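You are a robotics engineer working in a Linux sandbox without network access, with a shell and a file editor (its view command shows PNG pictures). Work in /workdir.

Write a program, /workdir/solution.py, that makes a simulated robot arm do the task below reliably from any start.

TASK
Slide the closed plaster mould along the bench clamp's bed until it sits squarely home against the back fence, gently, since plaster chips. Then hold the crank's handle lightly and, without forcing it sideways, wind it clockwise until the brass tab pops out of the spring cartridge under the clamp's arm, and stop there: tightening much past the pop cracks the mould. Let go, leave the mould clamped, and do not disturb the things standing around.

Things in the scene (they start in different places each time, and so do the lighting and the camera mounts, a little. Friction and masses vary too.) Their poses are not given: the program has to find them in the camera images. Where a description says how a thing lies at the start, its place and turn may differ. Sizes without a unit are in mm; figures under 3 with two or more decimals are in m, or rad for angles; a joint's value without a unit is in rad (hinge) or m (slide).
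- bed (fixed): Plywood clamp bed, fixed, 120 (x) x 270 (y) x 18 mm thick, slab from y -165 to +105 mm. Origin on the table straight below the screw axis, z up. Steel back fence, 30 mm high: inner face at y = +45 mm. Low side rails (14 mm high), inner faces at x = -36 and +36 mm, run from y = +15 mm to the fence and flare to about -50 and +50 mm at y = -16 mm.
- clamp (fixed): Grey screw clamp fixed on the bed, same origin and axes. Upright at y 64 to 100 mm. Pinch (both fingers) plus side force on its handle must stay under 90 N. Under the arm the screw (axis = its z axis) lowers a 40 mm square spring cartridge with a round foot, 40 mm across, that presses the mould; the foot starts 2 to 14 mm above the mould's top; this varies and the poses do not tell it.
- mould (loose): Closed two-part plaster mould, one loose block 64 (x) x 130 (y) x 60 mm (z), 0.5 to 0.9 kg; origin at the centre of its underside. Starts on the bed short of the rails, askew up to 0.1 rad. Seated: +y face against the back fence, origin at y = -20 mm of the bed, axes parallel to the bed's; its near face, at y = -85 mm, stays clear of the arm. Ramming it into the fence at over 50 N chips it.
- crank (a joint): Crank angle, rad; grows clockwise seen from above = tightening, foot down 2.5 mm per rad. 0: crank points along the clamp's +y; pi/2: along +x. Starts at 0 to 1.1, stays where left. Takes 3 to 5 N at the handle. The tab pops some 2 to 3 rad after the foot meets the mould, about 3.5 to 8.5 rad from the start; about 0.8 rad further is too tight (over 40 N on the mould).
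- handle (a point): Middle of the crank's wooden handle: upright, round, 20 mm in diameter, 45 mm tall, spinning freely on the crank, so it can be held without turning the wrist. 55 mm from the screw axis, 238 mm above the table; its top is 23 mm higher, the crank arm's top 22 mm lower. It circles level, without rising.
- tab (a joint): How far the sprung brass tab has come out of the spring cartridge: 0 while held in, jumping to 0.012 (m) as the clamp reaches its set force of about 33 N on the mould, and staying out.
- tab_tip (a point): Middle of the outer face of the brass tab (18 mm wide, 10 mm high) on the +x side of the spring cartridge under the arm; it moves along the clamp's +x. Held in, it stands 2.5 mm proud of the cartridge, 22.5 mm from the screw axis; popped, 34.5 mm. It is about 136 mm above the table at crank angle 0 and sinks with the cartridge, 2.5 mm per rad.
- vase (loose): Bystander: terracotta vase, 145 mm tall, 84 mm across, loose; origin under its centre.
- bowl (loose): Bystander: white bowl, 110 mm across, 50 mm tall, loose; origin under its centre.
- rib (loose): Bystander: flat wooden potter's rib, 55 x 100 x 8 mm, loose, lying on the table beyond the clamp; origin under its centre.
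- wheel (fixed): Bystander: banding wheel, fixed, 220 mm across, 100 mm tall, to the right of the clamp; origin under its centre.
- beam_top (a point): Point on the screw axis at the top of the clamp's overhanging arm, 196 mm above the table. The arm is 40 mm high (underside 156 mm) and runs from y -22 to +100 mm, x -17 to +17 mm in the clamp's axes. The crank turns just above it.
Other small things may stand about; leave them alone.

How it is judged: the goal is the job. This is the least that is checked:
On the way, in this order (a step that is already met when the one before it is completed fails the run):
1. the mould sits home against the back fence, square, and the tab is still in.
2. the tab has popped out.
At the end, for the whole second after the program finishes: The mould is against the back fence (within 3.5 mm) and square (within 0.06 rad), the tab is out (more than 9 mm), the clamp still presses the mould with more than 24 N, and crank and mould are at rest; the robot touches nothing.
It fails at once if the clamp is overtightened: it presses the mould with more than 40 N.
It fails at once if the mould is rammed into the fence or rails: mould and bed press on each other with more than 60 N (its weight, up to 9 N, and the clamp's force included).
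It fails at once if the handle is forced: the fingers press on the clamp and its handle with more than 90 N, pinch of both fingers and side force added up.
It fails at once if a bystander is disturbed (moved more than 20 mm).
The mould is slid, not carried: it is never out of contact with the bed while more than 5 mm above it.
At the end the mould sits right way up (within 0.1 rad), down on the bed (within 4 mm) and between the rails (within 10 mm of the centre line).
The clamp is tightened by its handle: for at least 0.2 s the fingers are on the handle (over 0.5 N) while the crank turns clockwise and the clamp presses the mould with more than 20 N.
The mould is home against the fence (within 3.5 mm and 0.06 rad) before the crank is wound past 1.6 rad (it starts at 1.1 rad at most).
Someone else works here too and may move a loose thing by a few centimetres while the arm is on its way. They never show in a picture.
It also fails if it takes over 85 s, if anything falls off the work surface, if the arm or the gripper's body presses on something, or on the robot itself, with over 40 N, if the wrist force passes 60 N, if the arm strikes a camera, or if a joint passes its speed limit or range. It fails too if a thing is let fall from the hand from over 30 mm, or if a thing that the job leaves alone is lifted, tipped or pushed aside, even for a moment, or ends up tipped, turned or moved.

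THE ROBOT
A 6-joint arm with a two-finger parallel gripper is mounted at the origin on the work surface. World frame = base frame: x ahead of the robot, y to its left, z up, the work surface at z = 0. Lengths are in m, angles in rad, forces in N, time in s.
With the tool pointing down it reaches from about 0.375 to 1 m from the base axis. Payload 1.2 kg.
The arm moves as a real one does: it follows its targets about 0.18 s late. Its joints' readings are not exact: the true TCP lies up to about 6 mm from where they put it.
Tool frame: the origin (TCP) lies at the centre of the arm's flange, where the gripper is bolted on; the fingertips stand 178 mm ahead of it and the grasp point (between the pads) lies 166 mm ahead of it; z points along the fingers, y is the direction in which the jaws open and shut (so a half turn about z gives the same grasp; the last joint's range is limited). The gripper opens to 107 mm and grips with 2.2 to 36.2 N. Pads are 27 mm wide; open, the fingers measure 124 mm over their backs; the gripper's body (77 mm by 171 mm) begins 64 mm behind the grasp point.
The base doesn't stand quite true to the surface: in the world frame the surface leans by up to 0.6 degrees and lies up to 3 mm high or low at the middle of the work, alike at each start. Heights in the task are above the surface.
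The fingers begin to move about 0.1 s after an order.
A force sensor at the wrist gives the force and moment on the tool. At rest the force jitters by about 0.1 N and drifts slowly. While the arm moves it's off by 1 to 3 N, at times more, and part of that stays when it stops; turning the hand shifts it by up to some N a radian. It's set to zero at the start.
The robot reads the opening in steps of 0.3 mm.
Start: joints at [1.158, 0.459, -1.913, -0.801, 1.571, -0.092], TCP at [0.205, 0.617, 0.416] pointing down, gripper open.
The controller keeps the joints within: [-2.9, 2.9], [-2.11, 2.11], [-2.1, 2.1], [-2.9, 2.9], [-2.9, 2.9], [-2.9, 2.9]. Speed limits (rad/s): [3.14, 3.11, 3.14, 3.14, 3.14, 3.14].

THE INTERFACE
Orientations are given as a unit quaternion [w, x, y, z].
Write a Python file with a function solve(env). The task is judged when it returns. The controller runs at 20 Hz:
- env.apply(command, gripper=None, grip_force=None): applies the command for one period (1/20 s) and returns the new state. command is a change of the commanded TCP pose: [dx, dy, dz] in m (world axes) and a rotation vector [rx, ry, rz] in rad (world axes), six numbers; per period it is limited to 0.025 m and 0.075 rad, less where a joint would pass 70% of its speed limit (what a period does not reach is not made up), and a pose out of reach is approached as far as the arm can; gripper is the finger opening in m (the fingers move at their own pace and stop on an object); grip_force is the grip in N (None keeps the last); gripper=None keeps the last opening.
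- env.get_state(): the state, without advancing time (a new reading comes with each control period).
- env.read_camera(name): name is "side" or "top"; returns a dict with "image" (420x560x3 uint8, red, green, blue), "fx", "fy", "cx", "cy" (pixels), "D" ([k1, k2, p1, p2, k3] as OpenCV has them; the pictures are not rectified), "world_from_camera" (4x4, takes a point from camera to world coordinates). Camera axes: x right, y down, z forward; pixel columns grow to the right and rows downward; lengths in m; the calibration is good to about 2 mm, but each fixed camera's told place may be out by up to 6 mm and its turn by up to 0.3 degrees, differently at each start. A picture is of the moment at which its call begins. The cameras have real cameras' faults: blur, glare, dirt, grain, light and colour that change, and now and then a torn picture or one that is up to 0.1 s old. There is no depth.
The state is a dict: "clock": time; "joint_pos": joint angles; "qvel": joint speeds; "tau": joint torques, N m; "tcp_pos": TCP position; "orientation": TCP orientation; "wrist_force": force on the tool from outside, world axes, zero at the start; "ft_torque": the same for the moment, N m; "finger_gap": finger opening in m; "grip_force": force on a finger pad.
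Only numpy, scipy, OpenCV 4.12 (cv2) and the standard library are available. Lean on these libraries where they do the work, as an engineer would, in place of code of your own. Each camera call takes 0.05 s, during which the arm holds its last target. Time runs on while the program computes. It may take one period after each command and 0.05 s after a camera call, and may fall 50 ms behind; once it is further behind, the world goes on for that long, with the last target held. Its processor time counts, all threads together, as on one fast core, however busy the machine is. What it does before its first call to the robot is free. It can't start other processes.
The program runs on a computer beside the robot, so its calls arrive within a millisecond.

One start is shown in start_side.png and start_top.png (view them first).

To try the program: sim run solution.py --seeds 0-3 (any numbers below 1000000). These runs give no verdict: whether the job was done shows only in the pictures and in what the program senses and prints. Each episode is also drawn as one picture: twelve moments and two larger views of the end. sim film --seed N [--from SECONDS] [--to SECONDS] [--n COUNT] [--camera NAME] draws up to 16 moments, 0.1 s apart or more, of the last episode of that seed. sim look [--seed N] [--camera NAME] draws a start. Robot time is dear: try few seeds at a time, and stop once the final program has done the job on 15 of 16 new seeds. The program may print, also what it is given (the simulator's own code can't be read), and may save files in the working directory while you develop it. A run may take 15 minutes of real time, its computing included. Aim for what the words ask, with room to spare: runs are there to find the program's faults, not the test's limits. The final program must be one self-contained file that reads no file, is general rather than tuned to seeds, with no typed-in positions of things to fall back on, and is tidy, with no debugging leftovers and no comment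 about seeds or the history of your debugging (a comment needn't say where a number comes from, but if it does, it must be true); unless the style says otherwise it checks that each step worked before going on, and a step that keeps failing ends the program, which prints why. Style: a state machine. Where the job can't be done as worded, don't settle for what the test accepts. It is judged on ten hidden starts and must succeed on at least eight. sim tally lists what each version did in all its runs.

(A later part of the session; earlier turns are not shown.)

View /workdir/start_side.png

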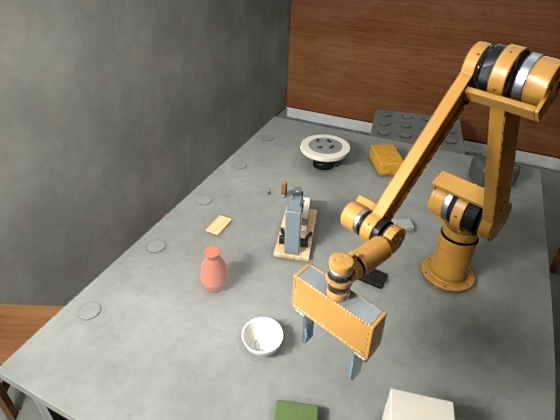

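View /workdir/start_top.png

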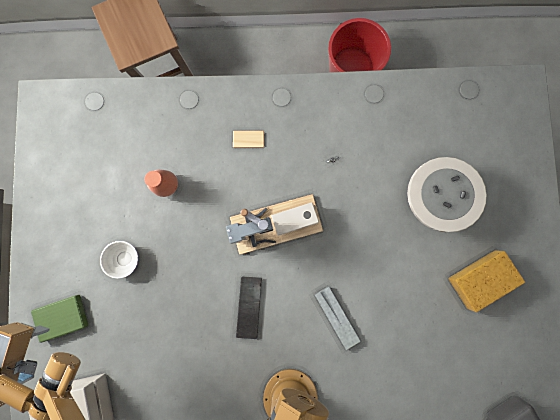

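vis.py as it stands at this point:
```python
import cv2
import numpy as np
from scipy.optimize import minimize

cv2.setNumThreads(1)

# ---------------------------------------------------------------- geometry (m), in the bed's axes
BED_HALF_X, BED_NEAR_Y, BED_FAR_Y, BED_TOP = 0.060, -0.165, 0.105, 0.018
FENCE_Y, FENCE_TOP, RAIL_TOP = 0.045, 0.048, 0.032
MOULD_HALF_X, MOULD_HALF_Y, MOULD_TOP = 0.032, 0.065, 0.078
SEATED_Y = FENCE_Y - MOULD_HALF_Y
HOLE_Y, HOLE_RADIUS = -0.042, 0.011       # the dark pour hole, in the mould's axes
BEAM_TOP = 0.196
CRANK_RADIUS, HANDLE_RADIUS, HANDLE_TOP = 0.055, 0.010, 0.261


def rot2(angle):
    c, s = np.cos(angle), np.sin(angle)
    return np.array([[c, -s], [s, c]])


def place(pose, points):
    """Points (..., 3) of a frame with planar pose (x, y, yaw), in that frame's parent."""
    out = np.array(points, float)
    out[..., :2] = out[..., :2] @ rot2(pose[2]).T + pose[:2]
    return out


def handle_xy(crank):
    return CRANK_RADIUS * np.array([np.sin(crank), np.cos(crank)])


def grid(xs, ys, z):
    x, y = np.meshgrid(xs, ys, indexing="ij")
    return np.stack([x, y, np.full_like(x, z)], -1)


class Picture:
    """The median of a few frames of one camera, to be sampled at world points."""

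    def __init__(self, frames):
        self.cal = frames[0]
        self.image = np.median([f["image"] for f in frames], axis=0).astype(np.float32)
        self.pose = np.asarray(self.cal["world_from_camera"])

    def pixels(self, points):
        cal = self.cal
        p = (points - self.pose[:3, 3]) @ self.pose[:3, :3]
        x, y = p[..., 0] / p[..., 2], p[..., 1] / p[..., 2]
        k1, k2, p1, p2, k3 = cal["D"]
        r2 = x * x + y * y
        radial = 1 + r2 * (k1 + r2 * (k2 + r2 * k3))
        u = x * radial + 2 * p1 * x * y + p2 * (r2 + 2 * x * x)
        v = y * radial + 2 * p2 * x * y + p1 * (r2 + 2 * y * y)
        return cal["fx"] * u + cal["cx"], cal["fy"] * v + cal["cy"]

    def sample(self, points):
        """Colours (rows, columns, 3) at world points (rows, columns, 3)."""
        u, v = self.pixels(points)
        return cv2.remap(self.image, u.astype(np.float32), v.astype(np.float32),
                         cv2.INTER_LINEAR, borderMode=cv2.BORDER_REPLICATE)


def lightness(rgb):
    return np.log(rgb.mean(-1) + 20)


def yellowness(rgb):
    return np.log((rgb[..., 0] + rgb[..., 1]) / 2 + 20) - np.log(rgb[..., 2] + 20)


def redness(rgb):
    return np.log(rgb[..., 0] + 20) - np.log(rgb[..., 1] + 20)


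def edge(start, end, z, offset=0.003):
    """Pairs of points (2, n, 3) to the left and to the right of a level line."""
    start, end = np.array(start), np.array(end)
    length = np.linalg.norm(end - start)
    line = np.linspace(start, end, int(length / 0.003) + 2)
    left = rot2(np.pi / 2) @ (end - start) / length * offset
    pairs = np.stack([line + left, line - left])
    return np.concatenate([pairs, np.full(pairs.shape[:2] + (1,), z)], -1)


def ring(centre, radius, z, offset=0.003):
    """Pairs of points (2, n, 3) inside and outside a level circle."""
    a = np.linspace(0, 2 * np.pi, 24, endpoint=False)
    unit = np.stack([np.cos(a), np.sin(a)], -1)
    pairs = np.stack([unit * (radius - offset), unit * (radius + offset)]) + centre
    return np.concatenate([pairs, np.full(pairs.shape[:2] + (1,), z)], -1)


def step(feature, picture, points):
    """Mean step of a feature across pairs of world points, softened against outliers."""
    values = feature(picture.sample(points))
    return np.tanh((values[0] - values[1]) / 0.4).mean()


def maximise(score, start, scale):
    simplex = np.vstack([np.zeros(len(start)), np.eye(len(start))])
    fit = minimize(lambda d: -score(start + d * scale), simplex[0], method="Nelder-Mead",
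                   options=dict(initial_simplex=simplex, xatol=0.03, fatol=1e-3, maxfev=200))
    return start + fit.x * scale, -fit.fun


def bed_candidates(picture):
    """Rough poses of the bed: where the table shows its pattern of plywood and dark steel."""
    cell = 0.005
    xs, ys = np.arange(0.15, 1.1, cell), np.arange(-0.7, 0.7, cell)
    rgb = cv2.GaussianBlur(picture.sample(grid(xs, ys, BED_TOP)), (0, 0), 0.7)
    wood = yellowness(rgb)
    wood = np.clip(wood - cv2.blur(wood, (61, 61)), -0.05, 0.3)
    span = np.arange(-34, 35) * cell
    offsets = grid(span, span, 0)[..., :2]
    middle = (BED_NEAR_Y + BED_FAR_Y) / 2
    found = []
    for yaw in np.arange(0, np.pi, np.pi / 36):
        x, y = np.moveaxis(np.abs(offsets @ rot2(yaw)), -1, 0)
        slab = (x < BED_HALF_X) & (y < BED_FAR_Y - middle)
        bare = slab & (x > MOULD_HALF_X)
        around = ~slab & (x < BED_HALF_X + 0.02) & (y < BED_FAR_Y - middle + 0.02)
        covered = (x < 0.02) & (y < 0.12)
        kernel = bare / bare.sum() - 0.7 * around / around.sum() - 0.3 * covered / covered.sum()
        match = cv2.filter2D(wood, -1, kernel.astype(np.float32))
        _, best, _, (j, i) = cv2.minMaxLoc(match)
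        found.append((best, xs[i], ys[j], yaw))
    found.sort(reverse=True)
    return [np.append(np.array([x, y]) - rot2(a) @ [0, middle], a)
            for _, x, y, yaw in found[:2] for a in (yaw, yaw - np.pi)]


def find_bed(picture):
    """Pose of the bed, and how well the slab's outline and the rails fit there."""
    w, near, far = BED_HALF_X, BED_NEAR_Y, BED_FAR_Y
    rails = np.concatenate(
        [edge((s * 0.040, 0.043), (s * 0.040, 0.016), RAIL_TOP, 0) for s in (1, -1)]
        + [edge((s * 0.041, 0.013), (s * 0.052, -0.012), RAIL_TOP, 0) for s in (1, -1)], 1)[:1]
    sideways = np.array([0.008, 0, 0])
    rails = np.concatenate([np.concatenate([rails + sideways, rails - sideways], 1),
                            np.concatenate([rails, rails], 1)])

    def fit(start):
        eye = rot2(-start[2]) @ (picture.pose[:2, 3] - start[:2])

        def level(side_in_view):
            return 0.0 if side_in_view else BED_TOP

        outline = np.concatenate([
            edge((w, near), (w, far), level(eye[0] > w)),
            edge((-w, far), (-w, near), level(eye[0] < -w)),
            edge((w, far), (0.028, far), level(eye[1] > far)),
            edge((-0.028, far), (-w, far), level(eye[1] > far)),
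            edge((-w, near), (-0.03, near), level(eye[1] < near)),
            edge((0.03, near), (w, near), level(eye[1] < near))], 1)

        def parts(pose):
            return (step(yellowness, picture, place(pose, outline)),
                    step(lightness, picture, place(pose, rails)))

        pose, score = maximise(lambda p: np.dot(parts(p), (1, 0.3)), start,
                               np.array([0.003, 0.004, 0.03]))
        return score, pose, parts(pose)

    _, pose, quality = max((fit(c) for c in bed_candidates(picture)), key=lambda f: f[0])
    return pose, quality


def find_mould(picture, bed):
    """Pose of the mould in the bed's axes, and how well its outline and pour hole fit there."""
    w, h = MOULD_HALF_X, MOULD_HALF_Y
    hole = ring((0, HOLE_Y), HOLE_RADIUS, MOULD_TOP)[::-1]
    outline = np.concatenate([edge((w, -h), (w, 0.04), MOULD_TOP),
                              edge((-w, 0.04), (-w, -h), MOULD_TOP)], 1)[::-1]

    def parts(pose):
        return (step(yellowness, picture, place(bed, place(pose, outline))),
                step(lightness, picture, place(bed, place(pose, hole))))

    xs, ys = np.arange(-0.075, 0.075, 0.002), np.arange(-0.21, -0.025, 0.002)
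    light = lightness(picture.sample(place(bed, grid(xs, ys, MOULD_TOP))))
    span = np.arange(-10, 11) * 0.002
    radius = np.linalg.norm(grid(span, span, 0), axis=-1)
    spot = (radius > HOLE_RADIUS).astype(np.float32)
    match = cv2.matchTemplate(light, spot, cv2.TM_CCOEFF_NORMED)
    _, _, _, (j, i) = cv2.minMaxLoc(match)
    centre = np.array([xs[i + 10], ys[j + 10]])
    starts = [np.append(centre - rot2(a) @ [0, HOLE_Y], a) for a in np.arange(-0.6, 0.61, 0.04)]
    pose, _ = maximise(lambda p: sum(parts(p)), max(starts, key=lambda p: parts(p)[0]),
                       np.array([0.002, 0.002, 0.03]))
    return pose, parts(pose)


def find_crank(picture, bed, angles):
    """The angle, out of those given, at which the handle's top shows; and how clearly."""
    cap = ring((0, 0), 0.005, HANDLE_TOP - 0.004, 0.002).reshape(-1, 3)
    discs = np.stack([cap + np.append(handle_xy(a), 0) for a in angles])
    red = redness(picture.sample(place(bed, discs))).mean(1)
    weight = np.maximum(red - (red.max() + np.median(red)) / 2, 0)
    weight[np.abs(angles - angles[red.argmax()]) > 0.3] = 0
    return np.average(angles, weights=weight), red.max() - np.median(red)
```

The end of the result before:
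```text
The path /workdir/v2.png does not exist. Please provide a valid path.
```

```bash
cd /workdir; python3 - <<'E'
s=open('vis.py').read()
a=s.index("    found = []\n    for yaw in np.arange(0, np.pi"); b=s.index("def find_bed")
s=s[:a]+'''    yaws = np.arange(0, np.pi, np.pi / 36)
    matches = []
    for yaw in yaws:
        x, y = np.moveaxis(np.abs(offsets @ rot2(yaw)), -1, 0)
        slab = (x < BED_HALF_X) & (y < BED_FAR_Y - middle)
        bare = slab & (x > MOULD_HALF_X)
        around = ~slab & (x < BED_HALF_X + 0.02) & (y < BED_FAR_Y - middle + 0.02)
        covered = (x < 0.02) & (y < 0.12)
        kernel = bare / bare.sum() - 0.6 * around / around.sum() - 0.4 * covered / covered.sum()
        matches.append(cv2.filter2D(wood, -1, kernel.astype(np.float32)))
    best, best_yaw = np.max(matches, 0), yaws[np.argmax(matches, 0)]
    found = []
    for _ in range(6):
        j, i = cv2.minMaxLoc(best)[3]
        found += [np.append([xs[i], ys[j]] - rot2(a) @ [0, middle], a)
                  for a in (best_yaw[i, j], best_yaw[i, j] - np.pi)]
        cv2.circle(best, (j, i), 24, -1.0, -1)
    return found


'''+s[b:]
s=s.replace("return score, pose, parts(pose)","return pose, parts(pose)").replace("pose, score = maximise(lambda p: np.dot","pose, _ = maximise(lambda p: np.dot")
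s=s.replace('''    _, pose, quality = max((fit(c) for c in bed_candidates(picture)), key=lambda f: f[0])
    return pose, quality''','''    return max(map(fit, bed_candidates(picture)), key=lambda f: min(f[1]) + 0.3 * f[1][1])''')
s=s.replace("def bed_candidates(picture):\n    \"\"\"Rough poses of the bed: where the table shows its pattern of plywood and dark steel.","def bed_candidates(picture):\n    \"\"\"Rough poses of the bed: places that show a frame of plywood of the slab's size.")
open('vis.py','w').write(s)
E
python3 t1.py
```

```text
[0.591 0.23  0.358] [0.29 0.38] [ 0.001 -0.091  0.001] [0.19 0.9 ] 0.34 0.25 [0.05 0.52 0.03]
[ 0.549 -0.012 -0.391] [0.27 0.42] [-0.    -0.075 -0.085] [0.44 0.97] 0.91 0.22 [0.05 0.51 0.04]
[ 0.574  0.104 -0.329] [0.37 0.9 ] [-0.003 -0.08  -0.072] [0.44 0.97] 0.44 0.22 [0.05 0.42 0.03]
[ 0.528  0.057 -0.173] [0.34 0.82] [-0.005 -0.074 -0.06 ] [0.36 0.93] 0.47 0.2 [0.04 0.43 0.03]
[ 0.557  0.157 -0.34 ] [0.36 0.76] [ 0.004 -0.081  0.001] [0.45 0.95] 0.46 0.21 [0.04 0.44 0.03]
[0.458 0.034 0.071] [0.38 0.79] [ 0.003 -0.088 -0.01 ] [0.46 0.96] 0.46 0.16 [0.05 0.43 0.03]
[ 0.562  0.033 -0.107] [0.38 0.77] [ 0.001 -0.089  0.08 ] [0.4  0.95] -0.06 0.22 [0.05 0.45 0.03]
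[ 0.464  0.19  -0.22 ] [0.37 0.77] [ 0.004 -0.082 -0.042] [0.51 0.98] 0.25 0.14 [0.04 0.48 0.03]
[0.455 0.09  0.232] [0.32 0.91] [-0.005 -0.082 -0.049] [0.44 0.98] 0.2 0.16 [0.04 0.43 0.03]
[ 0.538 -0.088  0.226] [0.15 0.8 ] [-0.004 -0.083 -0.091] [0.34 0.81] 0.02 0.15 [0.05 0.45 0.03]
[ 0.556 -0.022 -0.287] [0.33 0.6 ] [-0.002 -0.075 -0.019] [0.43 0.94] 0.61 0.26 [0.05 0.5  0.03]
[ 1.037  0.382 -2.93 ] [0.   0.22] [-0.055 -0.039  0.484] [-0.    0.02] -0.44 0.02 [0.04 0.48 0.05]
```

```bash
cd /workdir; cat > v3.py <<'E'
import pickle,glob,os,time
from vis import *
fs=sorted(glob.glob('data/g_*.pkl'),key=os.path.getmtime)
R=[]
for i in (11,9,0):
    d=pickle.load(open(fs[i],'rb'));P=Picture(d['top'][:5])
    y=yellowness(P.image)
    R.append(np.hstack([P.image[:,:,::-1].astype(np.uint8),cv2.cvtColor(np.clip(100+y*600,0,255).astype(np.uint8),cv2.COLOR_GRAY2BGR),cv2.cvtColor(np.clip(100+redness(P.image)*600,0,255).astype(np.uint8),cv2.COLOR_GRAY2BGR)]))
    print(np.round(bed_candidates(P),2))
cv2.imwrite('v3.png',np.vstack(R))
E
python3 v3.py
```

View /workdir/v3.png

View /workdir/v2.png

```text
[[ 0.33 -0.61  0.52]
 [ 0.36 -0.66 -2.62]
 [ 0.27 -0.5   0.52]
 [ 0.3  -0.56 -2.62]
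 [ 1.07 -0.37  1.57]
 [ 1.13 -0.37 -1.57]
 [ 1.05 -0.2   0.09]
 [ 1.05 -0.25 -3.05]
 [ 1.02  0.43  0.35]
 [ 1.04  0.38 -2.79]
 [ 0.14  0.71  0.44]
 [ 0.17  0.66 -2.71]]
[[ 0.2   0.73  0.  ]
 [ 0.2   0.67 -3.14]
 [ 0.54 -0.1   0.17]
 [ 0.56 -0.16 -2.97]
 [ 1.03 -0.22  1.57]
 [ 1.09 -0.22 -1.57]
 [ 1.07 -0.37  1.57]
 [ 1.13 -0.37 -1.57]
 [ 0.56 -0.22  0.17]
 [ 0.58 -0.28 -2.97]
 [ 1.04  0.42  0.44]
 [ 1.06  0.36 -2.71]]
[[ 0.32 -0.6   0.44]
 [ 0.35 -0.65 -2.71]
 [ 1.04 -0.21  1.57]
 [ 1.1  -0.21 -1.57]
 [ 0.59  0.23  0.35]
 [ 0.62  0.17 -2.79]
 [ 0.37 -0.48  0.44]
 [ 0.39 -0.54 -2.71]
 [ 1.07 -0.36  1.57]
 [ 1.13 -0.36 -1.57]
 [ 0.21 -0.56  0.44]
 [ 0.23 -0.62 -2.71]]
```

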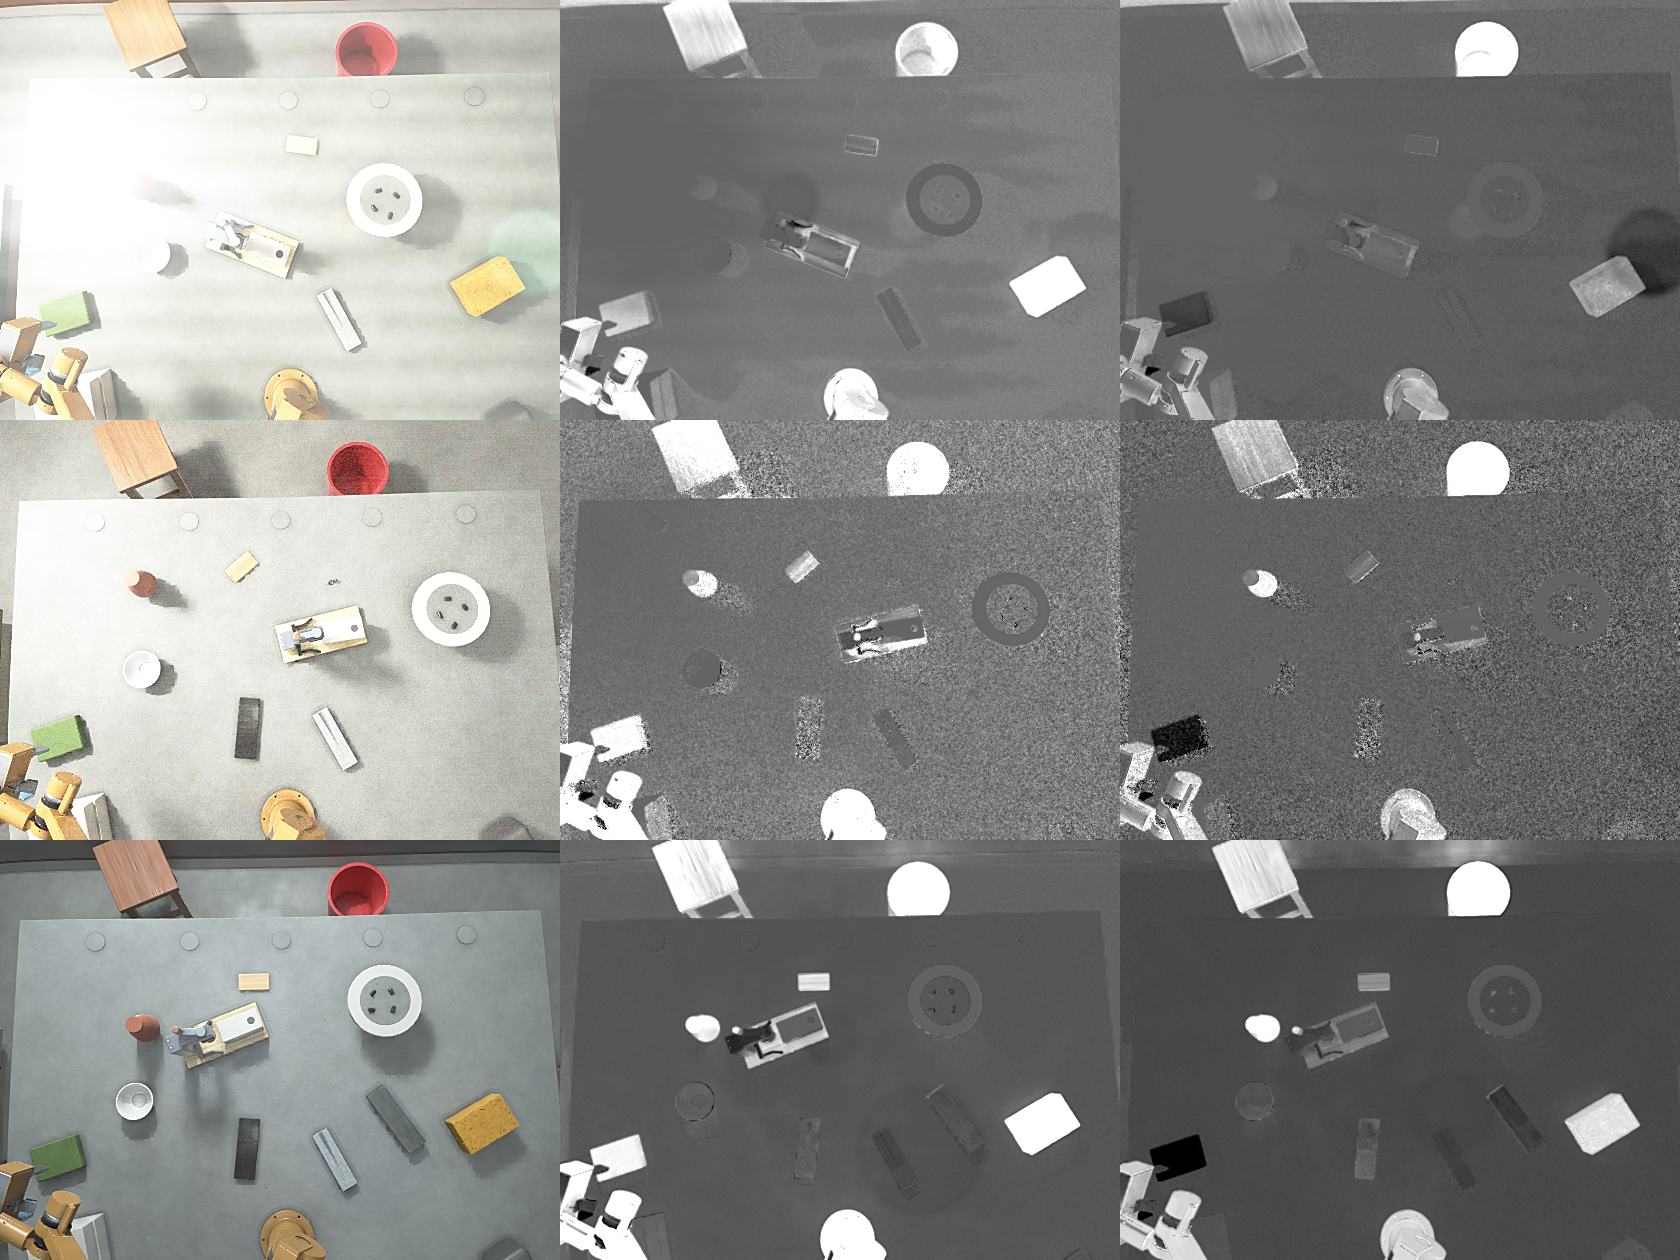

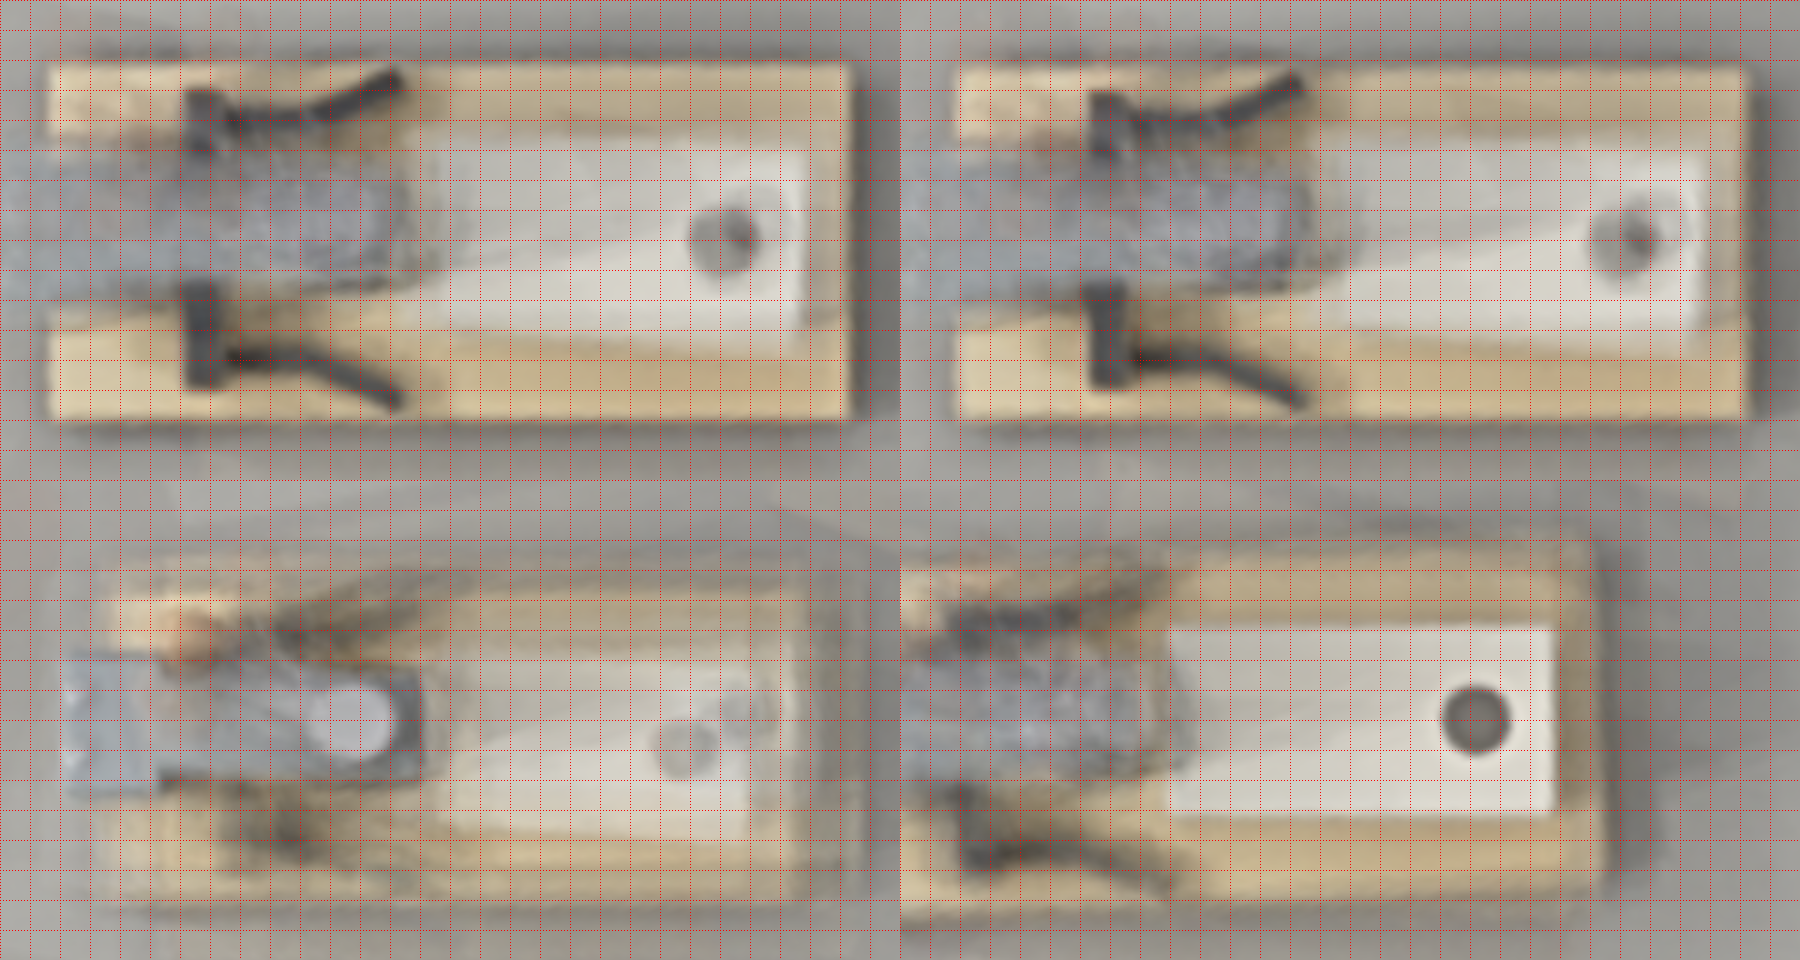

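```bash
cd /workdir; python3 - <<'E'
s=open('vis.py').read()
s=s.replace('''def step(feature, picture, points):
    """Mean step of a feature across pairs of world points, softened against outliers."""
    values = feature(picture.sample(points))
    return np.tanh((values[0] - values[1]) / 0.4).mean()
''','''def step_meter(feature, picture, bed):
    """A function giving a feature's mean step across pairs of world points, from -1 to 1.

    Steps are measured against the contrast around the bed, which glare can nearly wipe out.
    """
    around = grid(np.linspace(-0.08, 0.08, 24), np.linspace(-0.18, 0.12, 44), BED_TOP)
    contrast = 2.5 * feature(picture.sample(place(bed, around))).std() + 0.02

    def meter(points):
        values = feature(picture.sample(points))
        return np.tanh((values[0] - values[1]) / contrast).mean()

    return meter
''')
s=s.replace('''        def parts(pose):
            return (step(yellowness, picture, place(pose, outline)),
                    step(lightness, picture, place(pose, rails)))
''','''        wood, light = step_meter(yellowness, picture, start), step_meter(lightness, picture, start)

        def parts(pose):
            return wood(place(pose, outline)), light(place(pose, rails))
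''')
s=s.replace('''    def parts(pose):
        return (step(yellowness, picture, place(bed, place(pose, outline))),
                step(lightness, picture, place(bed, place(pose, hole))))
''','''    wood, light = step_meter(yellowness, picture, bed), step_meter(lightness, picture, bed)

    def parts(pose):
        return wood(place(bed, place(pose, outline))), light(place(bed, place(pose, hole)))
''').replace("    light = lightness(picture.sample(place(bed, grid","    top = lightness(picture.sample(place(bed, grid").replace("matchTemplate(light,","matchTemplate(top,")
s=s.replace("    wood = np.clip(wood - cv2.blur(wood, (61, 61)), -0.05, 0.3)\n","""    wood -= cv2.blur(wood, (61, 61))
    contrast = np.sqrt(cv2.blur(wood * wood, (51, 51))) + 0.01
""").replace("np.max(matches, 0), yaws","np.max(matches, 0) / contrast, yaws").replace("HOLE_RADIUS = -0.042, 0.011 ","HOLE_RADIUS = -0.042, 0.0115")
s=s.replace("np.dot(parts(p), (1, 0.3))","np.dot(parts(p), (1, 0.5))")
open('vis.py','w').write(s)
E
python3 t1.py; python3 v3.py | head -12
```

View /workdir/v.png

```text
[0.608 0.239 0.212] [0.12 0.13] [-0.004 -0.095  0.147] [0.29 0.72] -0.13 0.18 [0.05 0.44 0.03]
[ 0.549 -0.012 -0.39 ] [0.43 0.32] [-0.    -0.075 -0.088] [0.66 0.86] 0.92 0.22 [0.05 0.45 0.03]
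[ 0.574  0.105 -0.328] [0.47 0.72] [-0.003 -0.08  -0.072] [0.54 0.83] 0.44 0.22 [0.05 0.43 0.03]
[ 0.528  0.057 -0.174] [0.48 0.62] [-0.005 -0.074 -0.059] [0.51 0.73] 0.47 0.19 [0.04 0.45 0.03]
[ 0.557  0.158 -0.34 ] [0.48 0.56] [ 0.004 -0.082 -0.002] [0.59 0.76] 0.46 0.21 [0.05 0.45 0.03]
[0.459 0.035 0.072] [0.52 0.61] [ 0.002 -0.089 -0.006] [0.61 0.8 ] 0.46 0.17 [0.05 0.45 0.03]
[ 0.562  0.033 -0.105] [0.5  0.57] [ 0.001 -0.089  0.081] [0.52 0.76] -0.05 0.21 [0.05 0.44 0.03]
[ 0.465  0.19  -0.221] [0.51 0.6 ] [ 0.004 -0.082 -0.044] [0.67 0.81] 0.24 0.14 [0.05 0.46 0.03]
[0.455 0.09  0.239] [0.5  0.78] [-0.006 -0.082 -0.058] [0.62 0.86] 0.2 0.16 [0.05 0.46 0.03]
[ 0.539 -0.089  0.23 ] [0.22 0.64] [-0.004 -0.081 -0.097] [0.5  0.58] 0.02 0.15 [0.05 0.42 0.03]
[ 0.556 -0.022 -0.287] [0.46 0.47] [-0.002 -0.075 -0.018] [0.57 0.8 ] 0.61 0.26 [0.06 0.43 0.03]
[ 0.453  0.142 -0.322] [0.13 0.54] [ 0.001 -0.077 -0.049] [0.57 0.94] 0.79 0.03 [0.04 0.42 0.03]
[[ 0.43  0.09  2.79]
 [ 0.45  0.14 -0.35]
 [ 1.05 -0.13  1.57]
 [ 1.11 -0.13 -1.57]
 [ 0.32 -0.6   0.52]
 [ 0.35 -0.66 -2.62]
 [ 0.48 -0.03  2.79]
 [ 0.51  0.02 -0.35]
 [ 1.02  0.41  0.44]
 [ 1.05  0.36 -2.71]
 [ 0.29 -0.02  1.31]
 [ 0.34 -0.04 -1.83]]
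```

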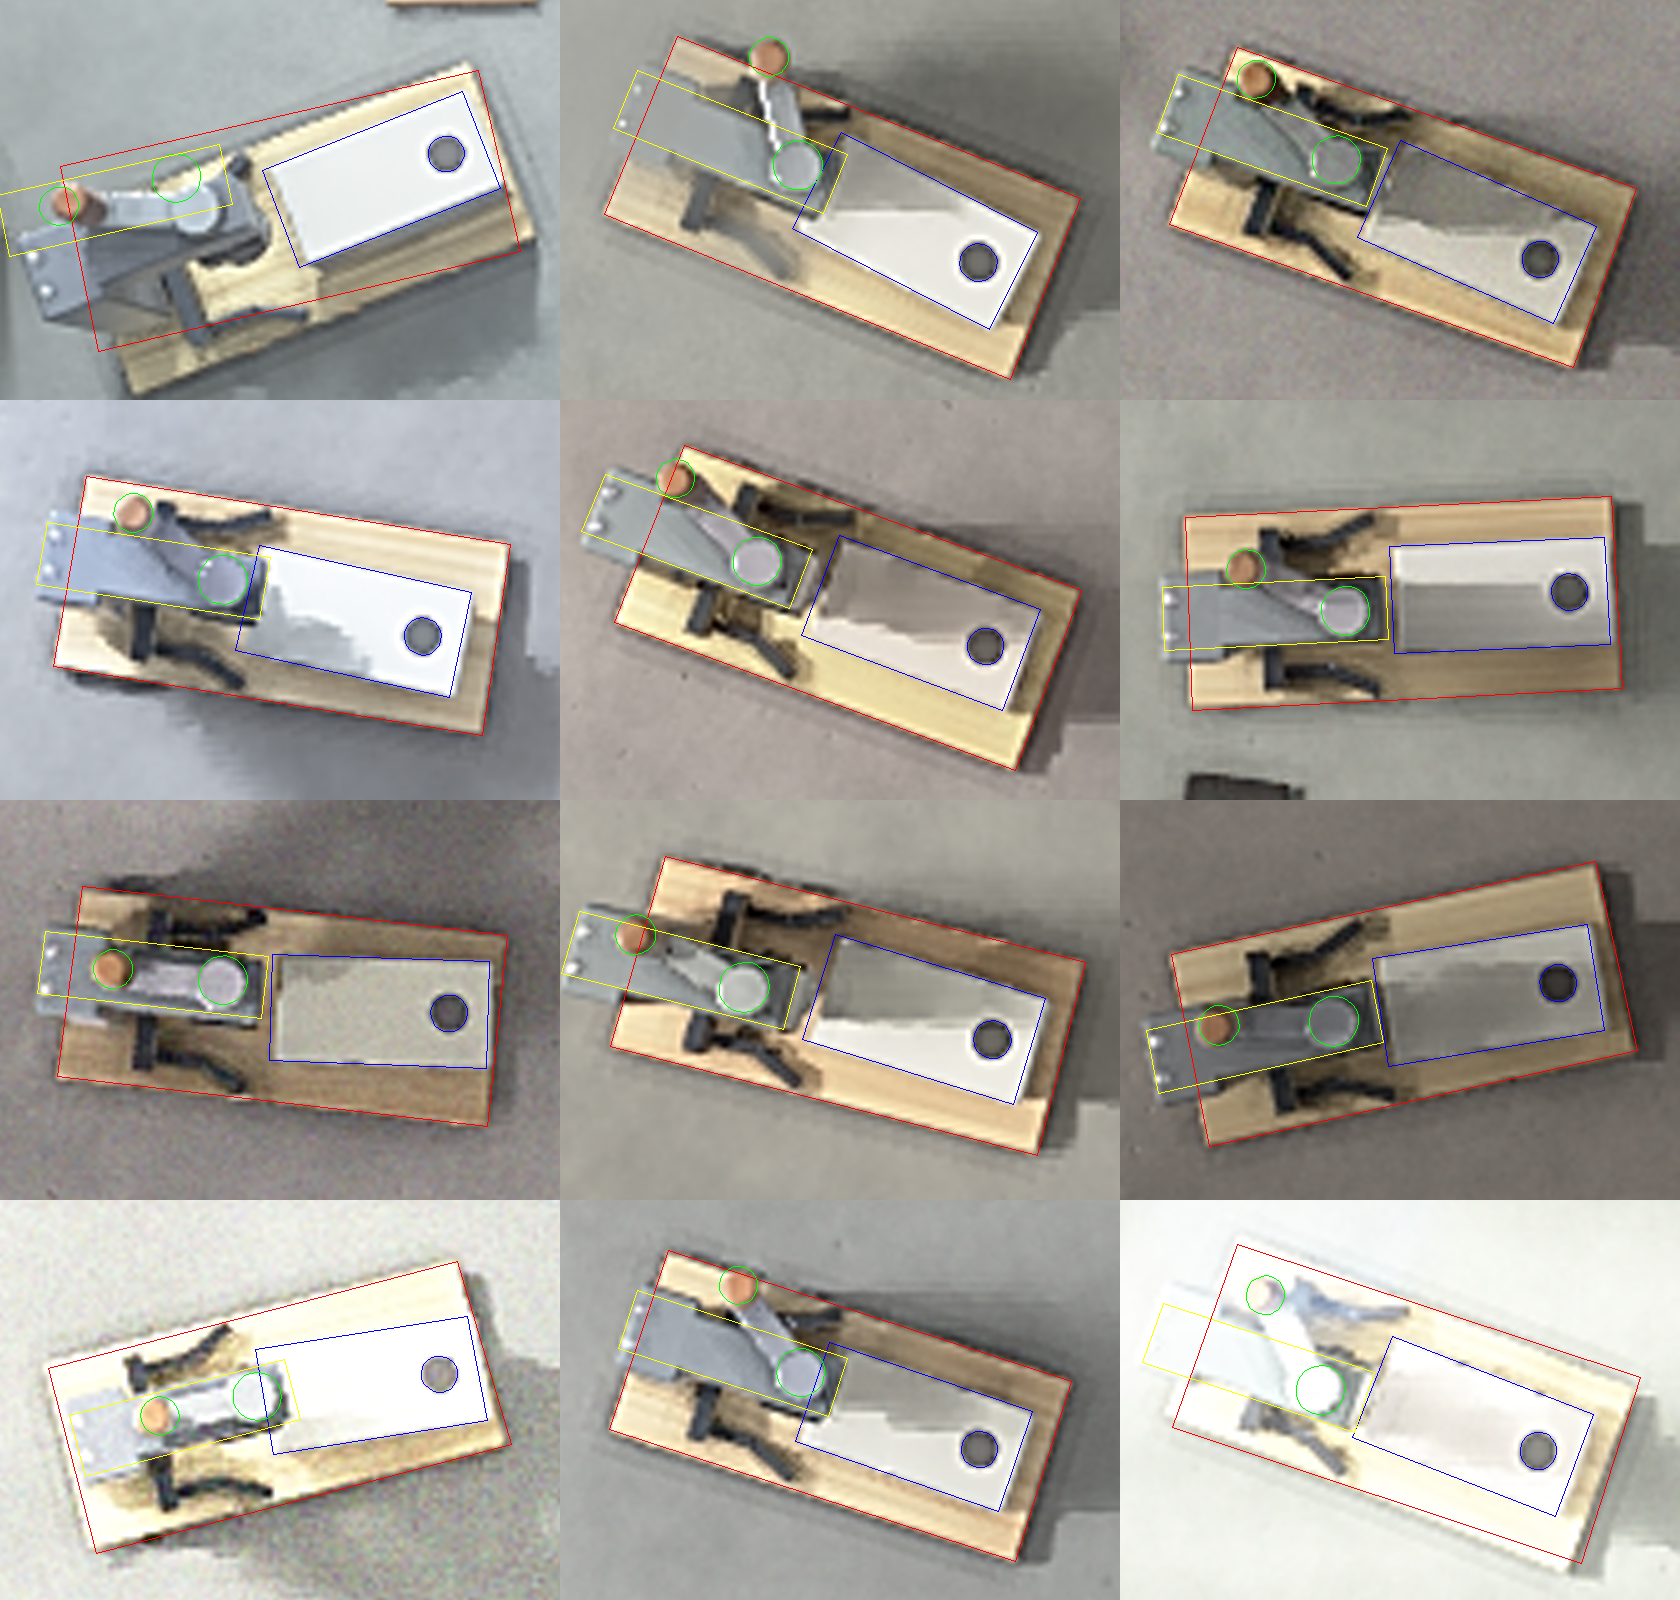

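```bash
cd /workdir; python3 - <<'E'
s=open('vis.py').read()
a=s.index("    best, best_yaw = "); b=s.index("def find_bed")
s=s[:a]+'''    best, best_yaw = np.max(matches, 0), yaws[np.argmax(matches, 0)]
    peaks = np.argwhere(best == cv2.dilate(best, np.ones((13, 13))))
    peaks = sorted(map(tuple, peaks), key=lambda ij: -best[ij] / contrast[ij])[:8]
    return [np.append([xs[i], ys[j]] - rot2(yaw) @ [0, middle], yaw)
            for i, j in peaks for yaw in (best_yaw[i, j], best_yaw[i, j] - np.pi)]


'''+s[b:]
s=s.replace('np.median([f["image"] for f in frames], axis=0).astype(np.float32)','np.mean([f["image"] for f in frames], axis=0, dtype=np.float32)').replace("The median of","The mean of")
s=s.replace("from scipy.optimize import minimize\n","from scipy.optimize import minimize\nfrom scipy.spatial.transform import Rotation\n")
open('vis.py','w').write(s)
E
python3 t1.py
cat > rec.py <<'E'


_solve = solve
def solve(env):
    import pickle, hashlib, traceback
    L = dict(states=[], frames=[], cmd=[])
    class P:
        def get_state(s): return env.get_state()
        def apply(s, c, gripper=None, grip_force=None):
            st = env.apply(c, gripper=gripper, grip_force=grip_force)
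            L['states'].append(st); L['cmd'].append(np.array(c)); return st
        def read_camera(s, n):
            f = env.read_camera(n)
            if not L['frames']: L['h'] = hashlib.md5(repr(f['world_from_camera']).encode()).hexdigest()[:5]
            g = dict(f)
            g['image'] = f['image'][110:310, 130:400].copy(); g['cx'] -= 130; g['cy'] -= 110
            L['frames'].append((n, len(L['states']), g)); return f
    global LOG
    LOG = L
    try: _solve(P())
    except Exception: print(traceback.format_exc())
    print('log', L['h'])
    pickle.dump(L, open('data/r_%s.pkl' % L['h'], 'wb'))
E
cat > exp.py <<'E'

GRASP_AHEAD=0.166
DT=0.05
class Fault(Exception): pass
def tool_rotation(tail, tilt, flip=False):
    t=np.array([np.cos(tail),np.sin(tail),0])
    z=-(t*np.sin(tilt)+np.array([0,0,np.cos(tilt)]))
    y=np.array([-t[1],t[0],0])*(-1 if flip else 1)
    return Rotation.from_matrix(np.stack([np.cross(y,z),y,z],1))
class Arm:
    def __init__(s,env):
        s.env=env; s.state=env.get_state(); s.zero=np.zeros(3); s.sync()
    def sync(s):
        s.rot=s.mrot(); s.pos=s.point()
    def mrot(s): return Rotation.from_quat(s.state['orientation'],scalar_first=True)
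    def point(s): return s.state['tcp_pos']+s.mrot().apply([0,0,GRASP_AHEAD])
    def force(s): return s.state['wrist_force']-s.zero
    def step(s,pos=None,rot=None,**g):
        pos=s.pos if pos is None else pos; rot=s.rot if rot is None else rot
        d=pos-rot.apply([0,0,GRASP_AHEAD])-s.pos+s.rot.apply([0,0,GRASP_AHEAD])
        s.state=s.env.apply(np.r_[d,(rot*s.rot.inv()).as_rotvec()],**g); s.pos=np.array(pos); s.rot=rot
    def wait(s,t,**g):
        for _ in range(round(t/DT)): s.step(**g)
    def tare(s):
        F=[]
        for _ in range(4): s.step(); F.append(s.state['wrist_force'])
        s.zero=np.mean(F,0)
    def move(s,pos,rot=None,v=0.25,limit=20):
        rot=s.rot if rot is None else rot
        p0,r0=s.pos,s.rot; turn=(rot*r0.inv()).as_rotvec()
        T=max(np.linalg.norm(pos-p0)/v,np.linalg.norm(turn)/0.7,0.3); n=int(T/DT)+1
        f0=s.state['wrist_force']
        for k in range(1,n+1):
            u=(1-np.cos(np.pi*k/n))/2
            s.step(p0+(pos-p0)*u,Rotation.from_rotvec(turn*u)*r0)
            if np.linalg.norm(s.state['wrist_force']-f0)>limit: raise Fault('bump')
    def settle(s,tag):
        s.wait(0.5); print(tag,round(s.state['clock'],1),'err',((s.point()-s.pos)*1e3).round(1),(s.mrot()*s.rot.inv()).magnitude().round(4),s.state['joint_pos'].round(2),s.state['wrist_force'].round(1))
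def look(env,n=6): return Picture([env.read_camera('top') for _ in range(n)])
def dead(f,b): return np.sign(f)*np.maximum(np.abs(f)-b,0)
def solve(env):
    A=Arm(env); P=look(env); bed,q=find_bed(P); m,mq=find_mould(P,bed); c,cq=find_crank(P,bed,np.arange(-.5,1.7,.01))
    print(bed,m,c); LOG['bed']=bed
    Rb=Rotation.from_euler('z',bed[2])
    def mg(m): return place(bed,place(m,[0,-.043,.058])),tool_rotation(bed[2]+m[2]-np.pi/2,0.52)
    g,R=mg(m); pre=g-R.apply([0,0,.07])
    A.move(np.r_[A.pos[:2]+[.04,-.02],.33])
    A.move(np.r_[pre[:2],.33],R); A.move(pre); A.settle('hover')
    P=look(env); m,mq=find_mould(P,bed); print(m,mq)
    g,R=mg(m); A.move(g,R,v=.06,limit=10); A.settle('at'); A.tare()
    A.wait(1.0,gripper=.04,grip_force=15); print('gap',A.state['finger_gap'],A.force())
    g,R=mg(np.array([0,m[1],0])); A.move(g,R,v=.02)
    for k in range(300):
        f=Rb.inv().apply(A.force()); y=Rb.inv().apply(A.point()-np.r_[bed[:2],0])[1]+.043
        v=np.array([dead(f[0],2)*.0005,.025 if y<-.04 else .006,dead(f[2],2)*.0005])
        A.step(A.pos+Rb.apply(v)*DT)
        if f[1]<-12: break
    A.settle('seat'); print('y',y,f,Rb.inv().apply(A.force()))
    held=Rb.inv().apply(A.point()-np.r_[bed[:2],0])
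    A.wait(.8,gripper=.107); A.move(A.pos-A.rot.apply([0,0,.09]),v=.12); A.settle('back')
    P=look(env); m,mq=find_mould(P,bed); print(m,mq,held)
    off=Rb.apply([held[0]-m[0],0,0]); centre=np.r_[bed[:2],.247]+off
    def hp(a): return centre+Rb.apply(np.r_[handle_xy(a),0])
    def hr(a): return tool_rotation(bed[2]+np.pi/2+np.interp(a,[3.5,7.5],[.7,0]),.87,True)
    A.move(np.r_[A.pos[:2],.33]); A.step(gripper=.06)
    A.move(hp(c)+[0,0,.08],hr(c)); A.settle('over'); look(env)
    A.move(hp(c),v=.07,limit=10); A.settle('handle'); A.tare(); LOG['zero']=A.zero
    for k in range(30):
        f=A.force(); A.step(A.pos+dead(f,1)*.001*DT,gripper=0,grip_force=10)
    print('gap',A.state['finger_gap'],A.force(),A.pos-hp(c)); centre=centre+A.pos-hp(c)
    a=c; LOG['wind']=[]
    while a<9.0:
        for _ in range(2):
            a+=.03
            rad=A.point()-centre; rad[2]=0; rad/=np.linalg.norm(rad); f=A.force()
            centre=centre+(rad*dead(f@rad,1.5)+np.array([0,0,dead(f[2],2)]))*.0005*DT
            A.step(hp(a),hr(a)); LOG['wind'].append((len(LOG['states'])-1,a,centre.copy()))
            if np.linalg.norm(f)>30: raise Fault('force')
        env.read_camera('top')
    A.settle('end'); print(centre-np.r_[bed[:2],.247],off)
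    A.wait(.6,gripper=.06); A.move(A.pos+[0,0,.08]); 
E
cat vis.py exp.py rec.py > dev.py; sim run dev.py --seeds 2
```

```text
[0.511 0.202 0.318] [0.16 0.15] [ 0.001 -0.115  0.357] [0.05 0.42] 0.43 0.04 [0.01 0.78 0.04]
[ 0.549 -0.012 -0.39 ] [0.43 0.33] [-0.    -0.075 -0.086] [0.65 0.86] 0.92 0.22 [0.01 0.86 0.05]
[ 0.574  0.105 -0.328] [0.47 0.72] [-0.003 -0.08  -0.072] [0.55 0.83] 0.44 0.22 [0.01 0.86 0.07]
[ 0.528  0.058 -0.174] [0.48 0.62] [-0.005 -0.074 -0.06 ] [0.51 0.73] 0.47 0.19 [0.   0.73 0.05]
[ 0.557  0.158 -0.34 ] [0.48 0.57] [ 0.004 -0.082 -0.003] [0.59 0.76] 0.46 0.21 [0.01 0.88 0.03]
[0.458 0.035 0.073] [0.52 0.61] [ 0.003 -0.089 -0.01 ] [0.61 0.8 ] 0.46 0.17 [0.01 0.73 0.05]
[ 0.562  0.033 -0.104] [0.51 0.58] [ 0.001 -0.089  0.081] [0.52 0.76] -0.05 0.21 [0.01 0.78 0.05]
[ 0.465  0.19  -0.22 ] [0.51 0.6 ] [ 0.004 -0.082 -0.043] [0.67 0.81] 0.24 0.14 [0.   0.72 0.05]
[0.454 0.09  0.233] [0.46 0.73] [-0.005 -0.082 -0.053] [0.62 0.86] 0.2 0.17 [0.01 0.81 0.05]
[ 0.539 -0.089  0.228] [0.22 0.63] [-0.004 -0.081 -0.097] [0.51 0.57] 0.02 0.14 [0.01 0.87 0.05]
[ 0.556 -0.022 -0.289] [0.46 0.48] [-0.002 -0.075 -0.015] [0.57 0.8 ] 0.61 0.26 [0.01 0.91 0.04]
[ 0.453  0.142 -0.331] [0.17 0.54] [ 0.002 -0.077 -0.043] [0.57 0.92] 0.75 0.05 [0.01 0.75 0.03]
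seed 2: ran (6.47 s, 0.32 s of it while the program computed)
  peaks (forces smoothed over 0.04 s; joint_speed as a share of its limit): {'wrist_N': 1.35, 'joint_speed': 0.27}
  printed:
    [ 0.57412819  0.10443919 -0.33031142] [-0.00303462 -0.08009575 -0.06913971] 0.43492145598929594
    Traceback (most recent call last):
      File "/workdir/dev.py", line 315, in solve
        try: _solve(P())
             ~~~~~~^^^^^
      File "/workdir/dev.py", line 262, in solve
        A.move(np.r_[pre[:2],.33],R); A.move(pre); A.settle('hover')
                                                   ~~~~~~~~^^^^^^^^^
      File "/workdir/dev.py", line 252, in settle
        s.wait(0.5); print(tag,round(s.state['clock'],1),'err',((s.point()-s.pos)*1e3).round(1),(s.mrot()*s.rot.inv()).magnitude().round(4),s.state['joint_pos'].round(2),s.state['wrist_force'].round(1))
                                                                                                ^^^^^^^^^^^^^^^^^^^^^^^^^^^^^^^^^^^^^^^^
    AttributeError: 'float' object has no attribute 'round'
    
    log 4d313
seed 2 drawn, picture: /workdir/pics/film_13_2.png
1 run
```

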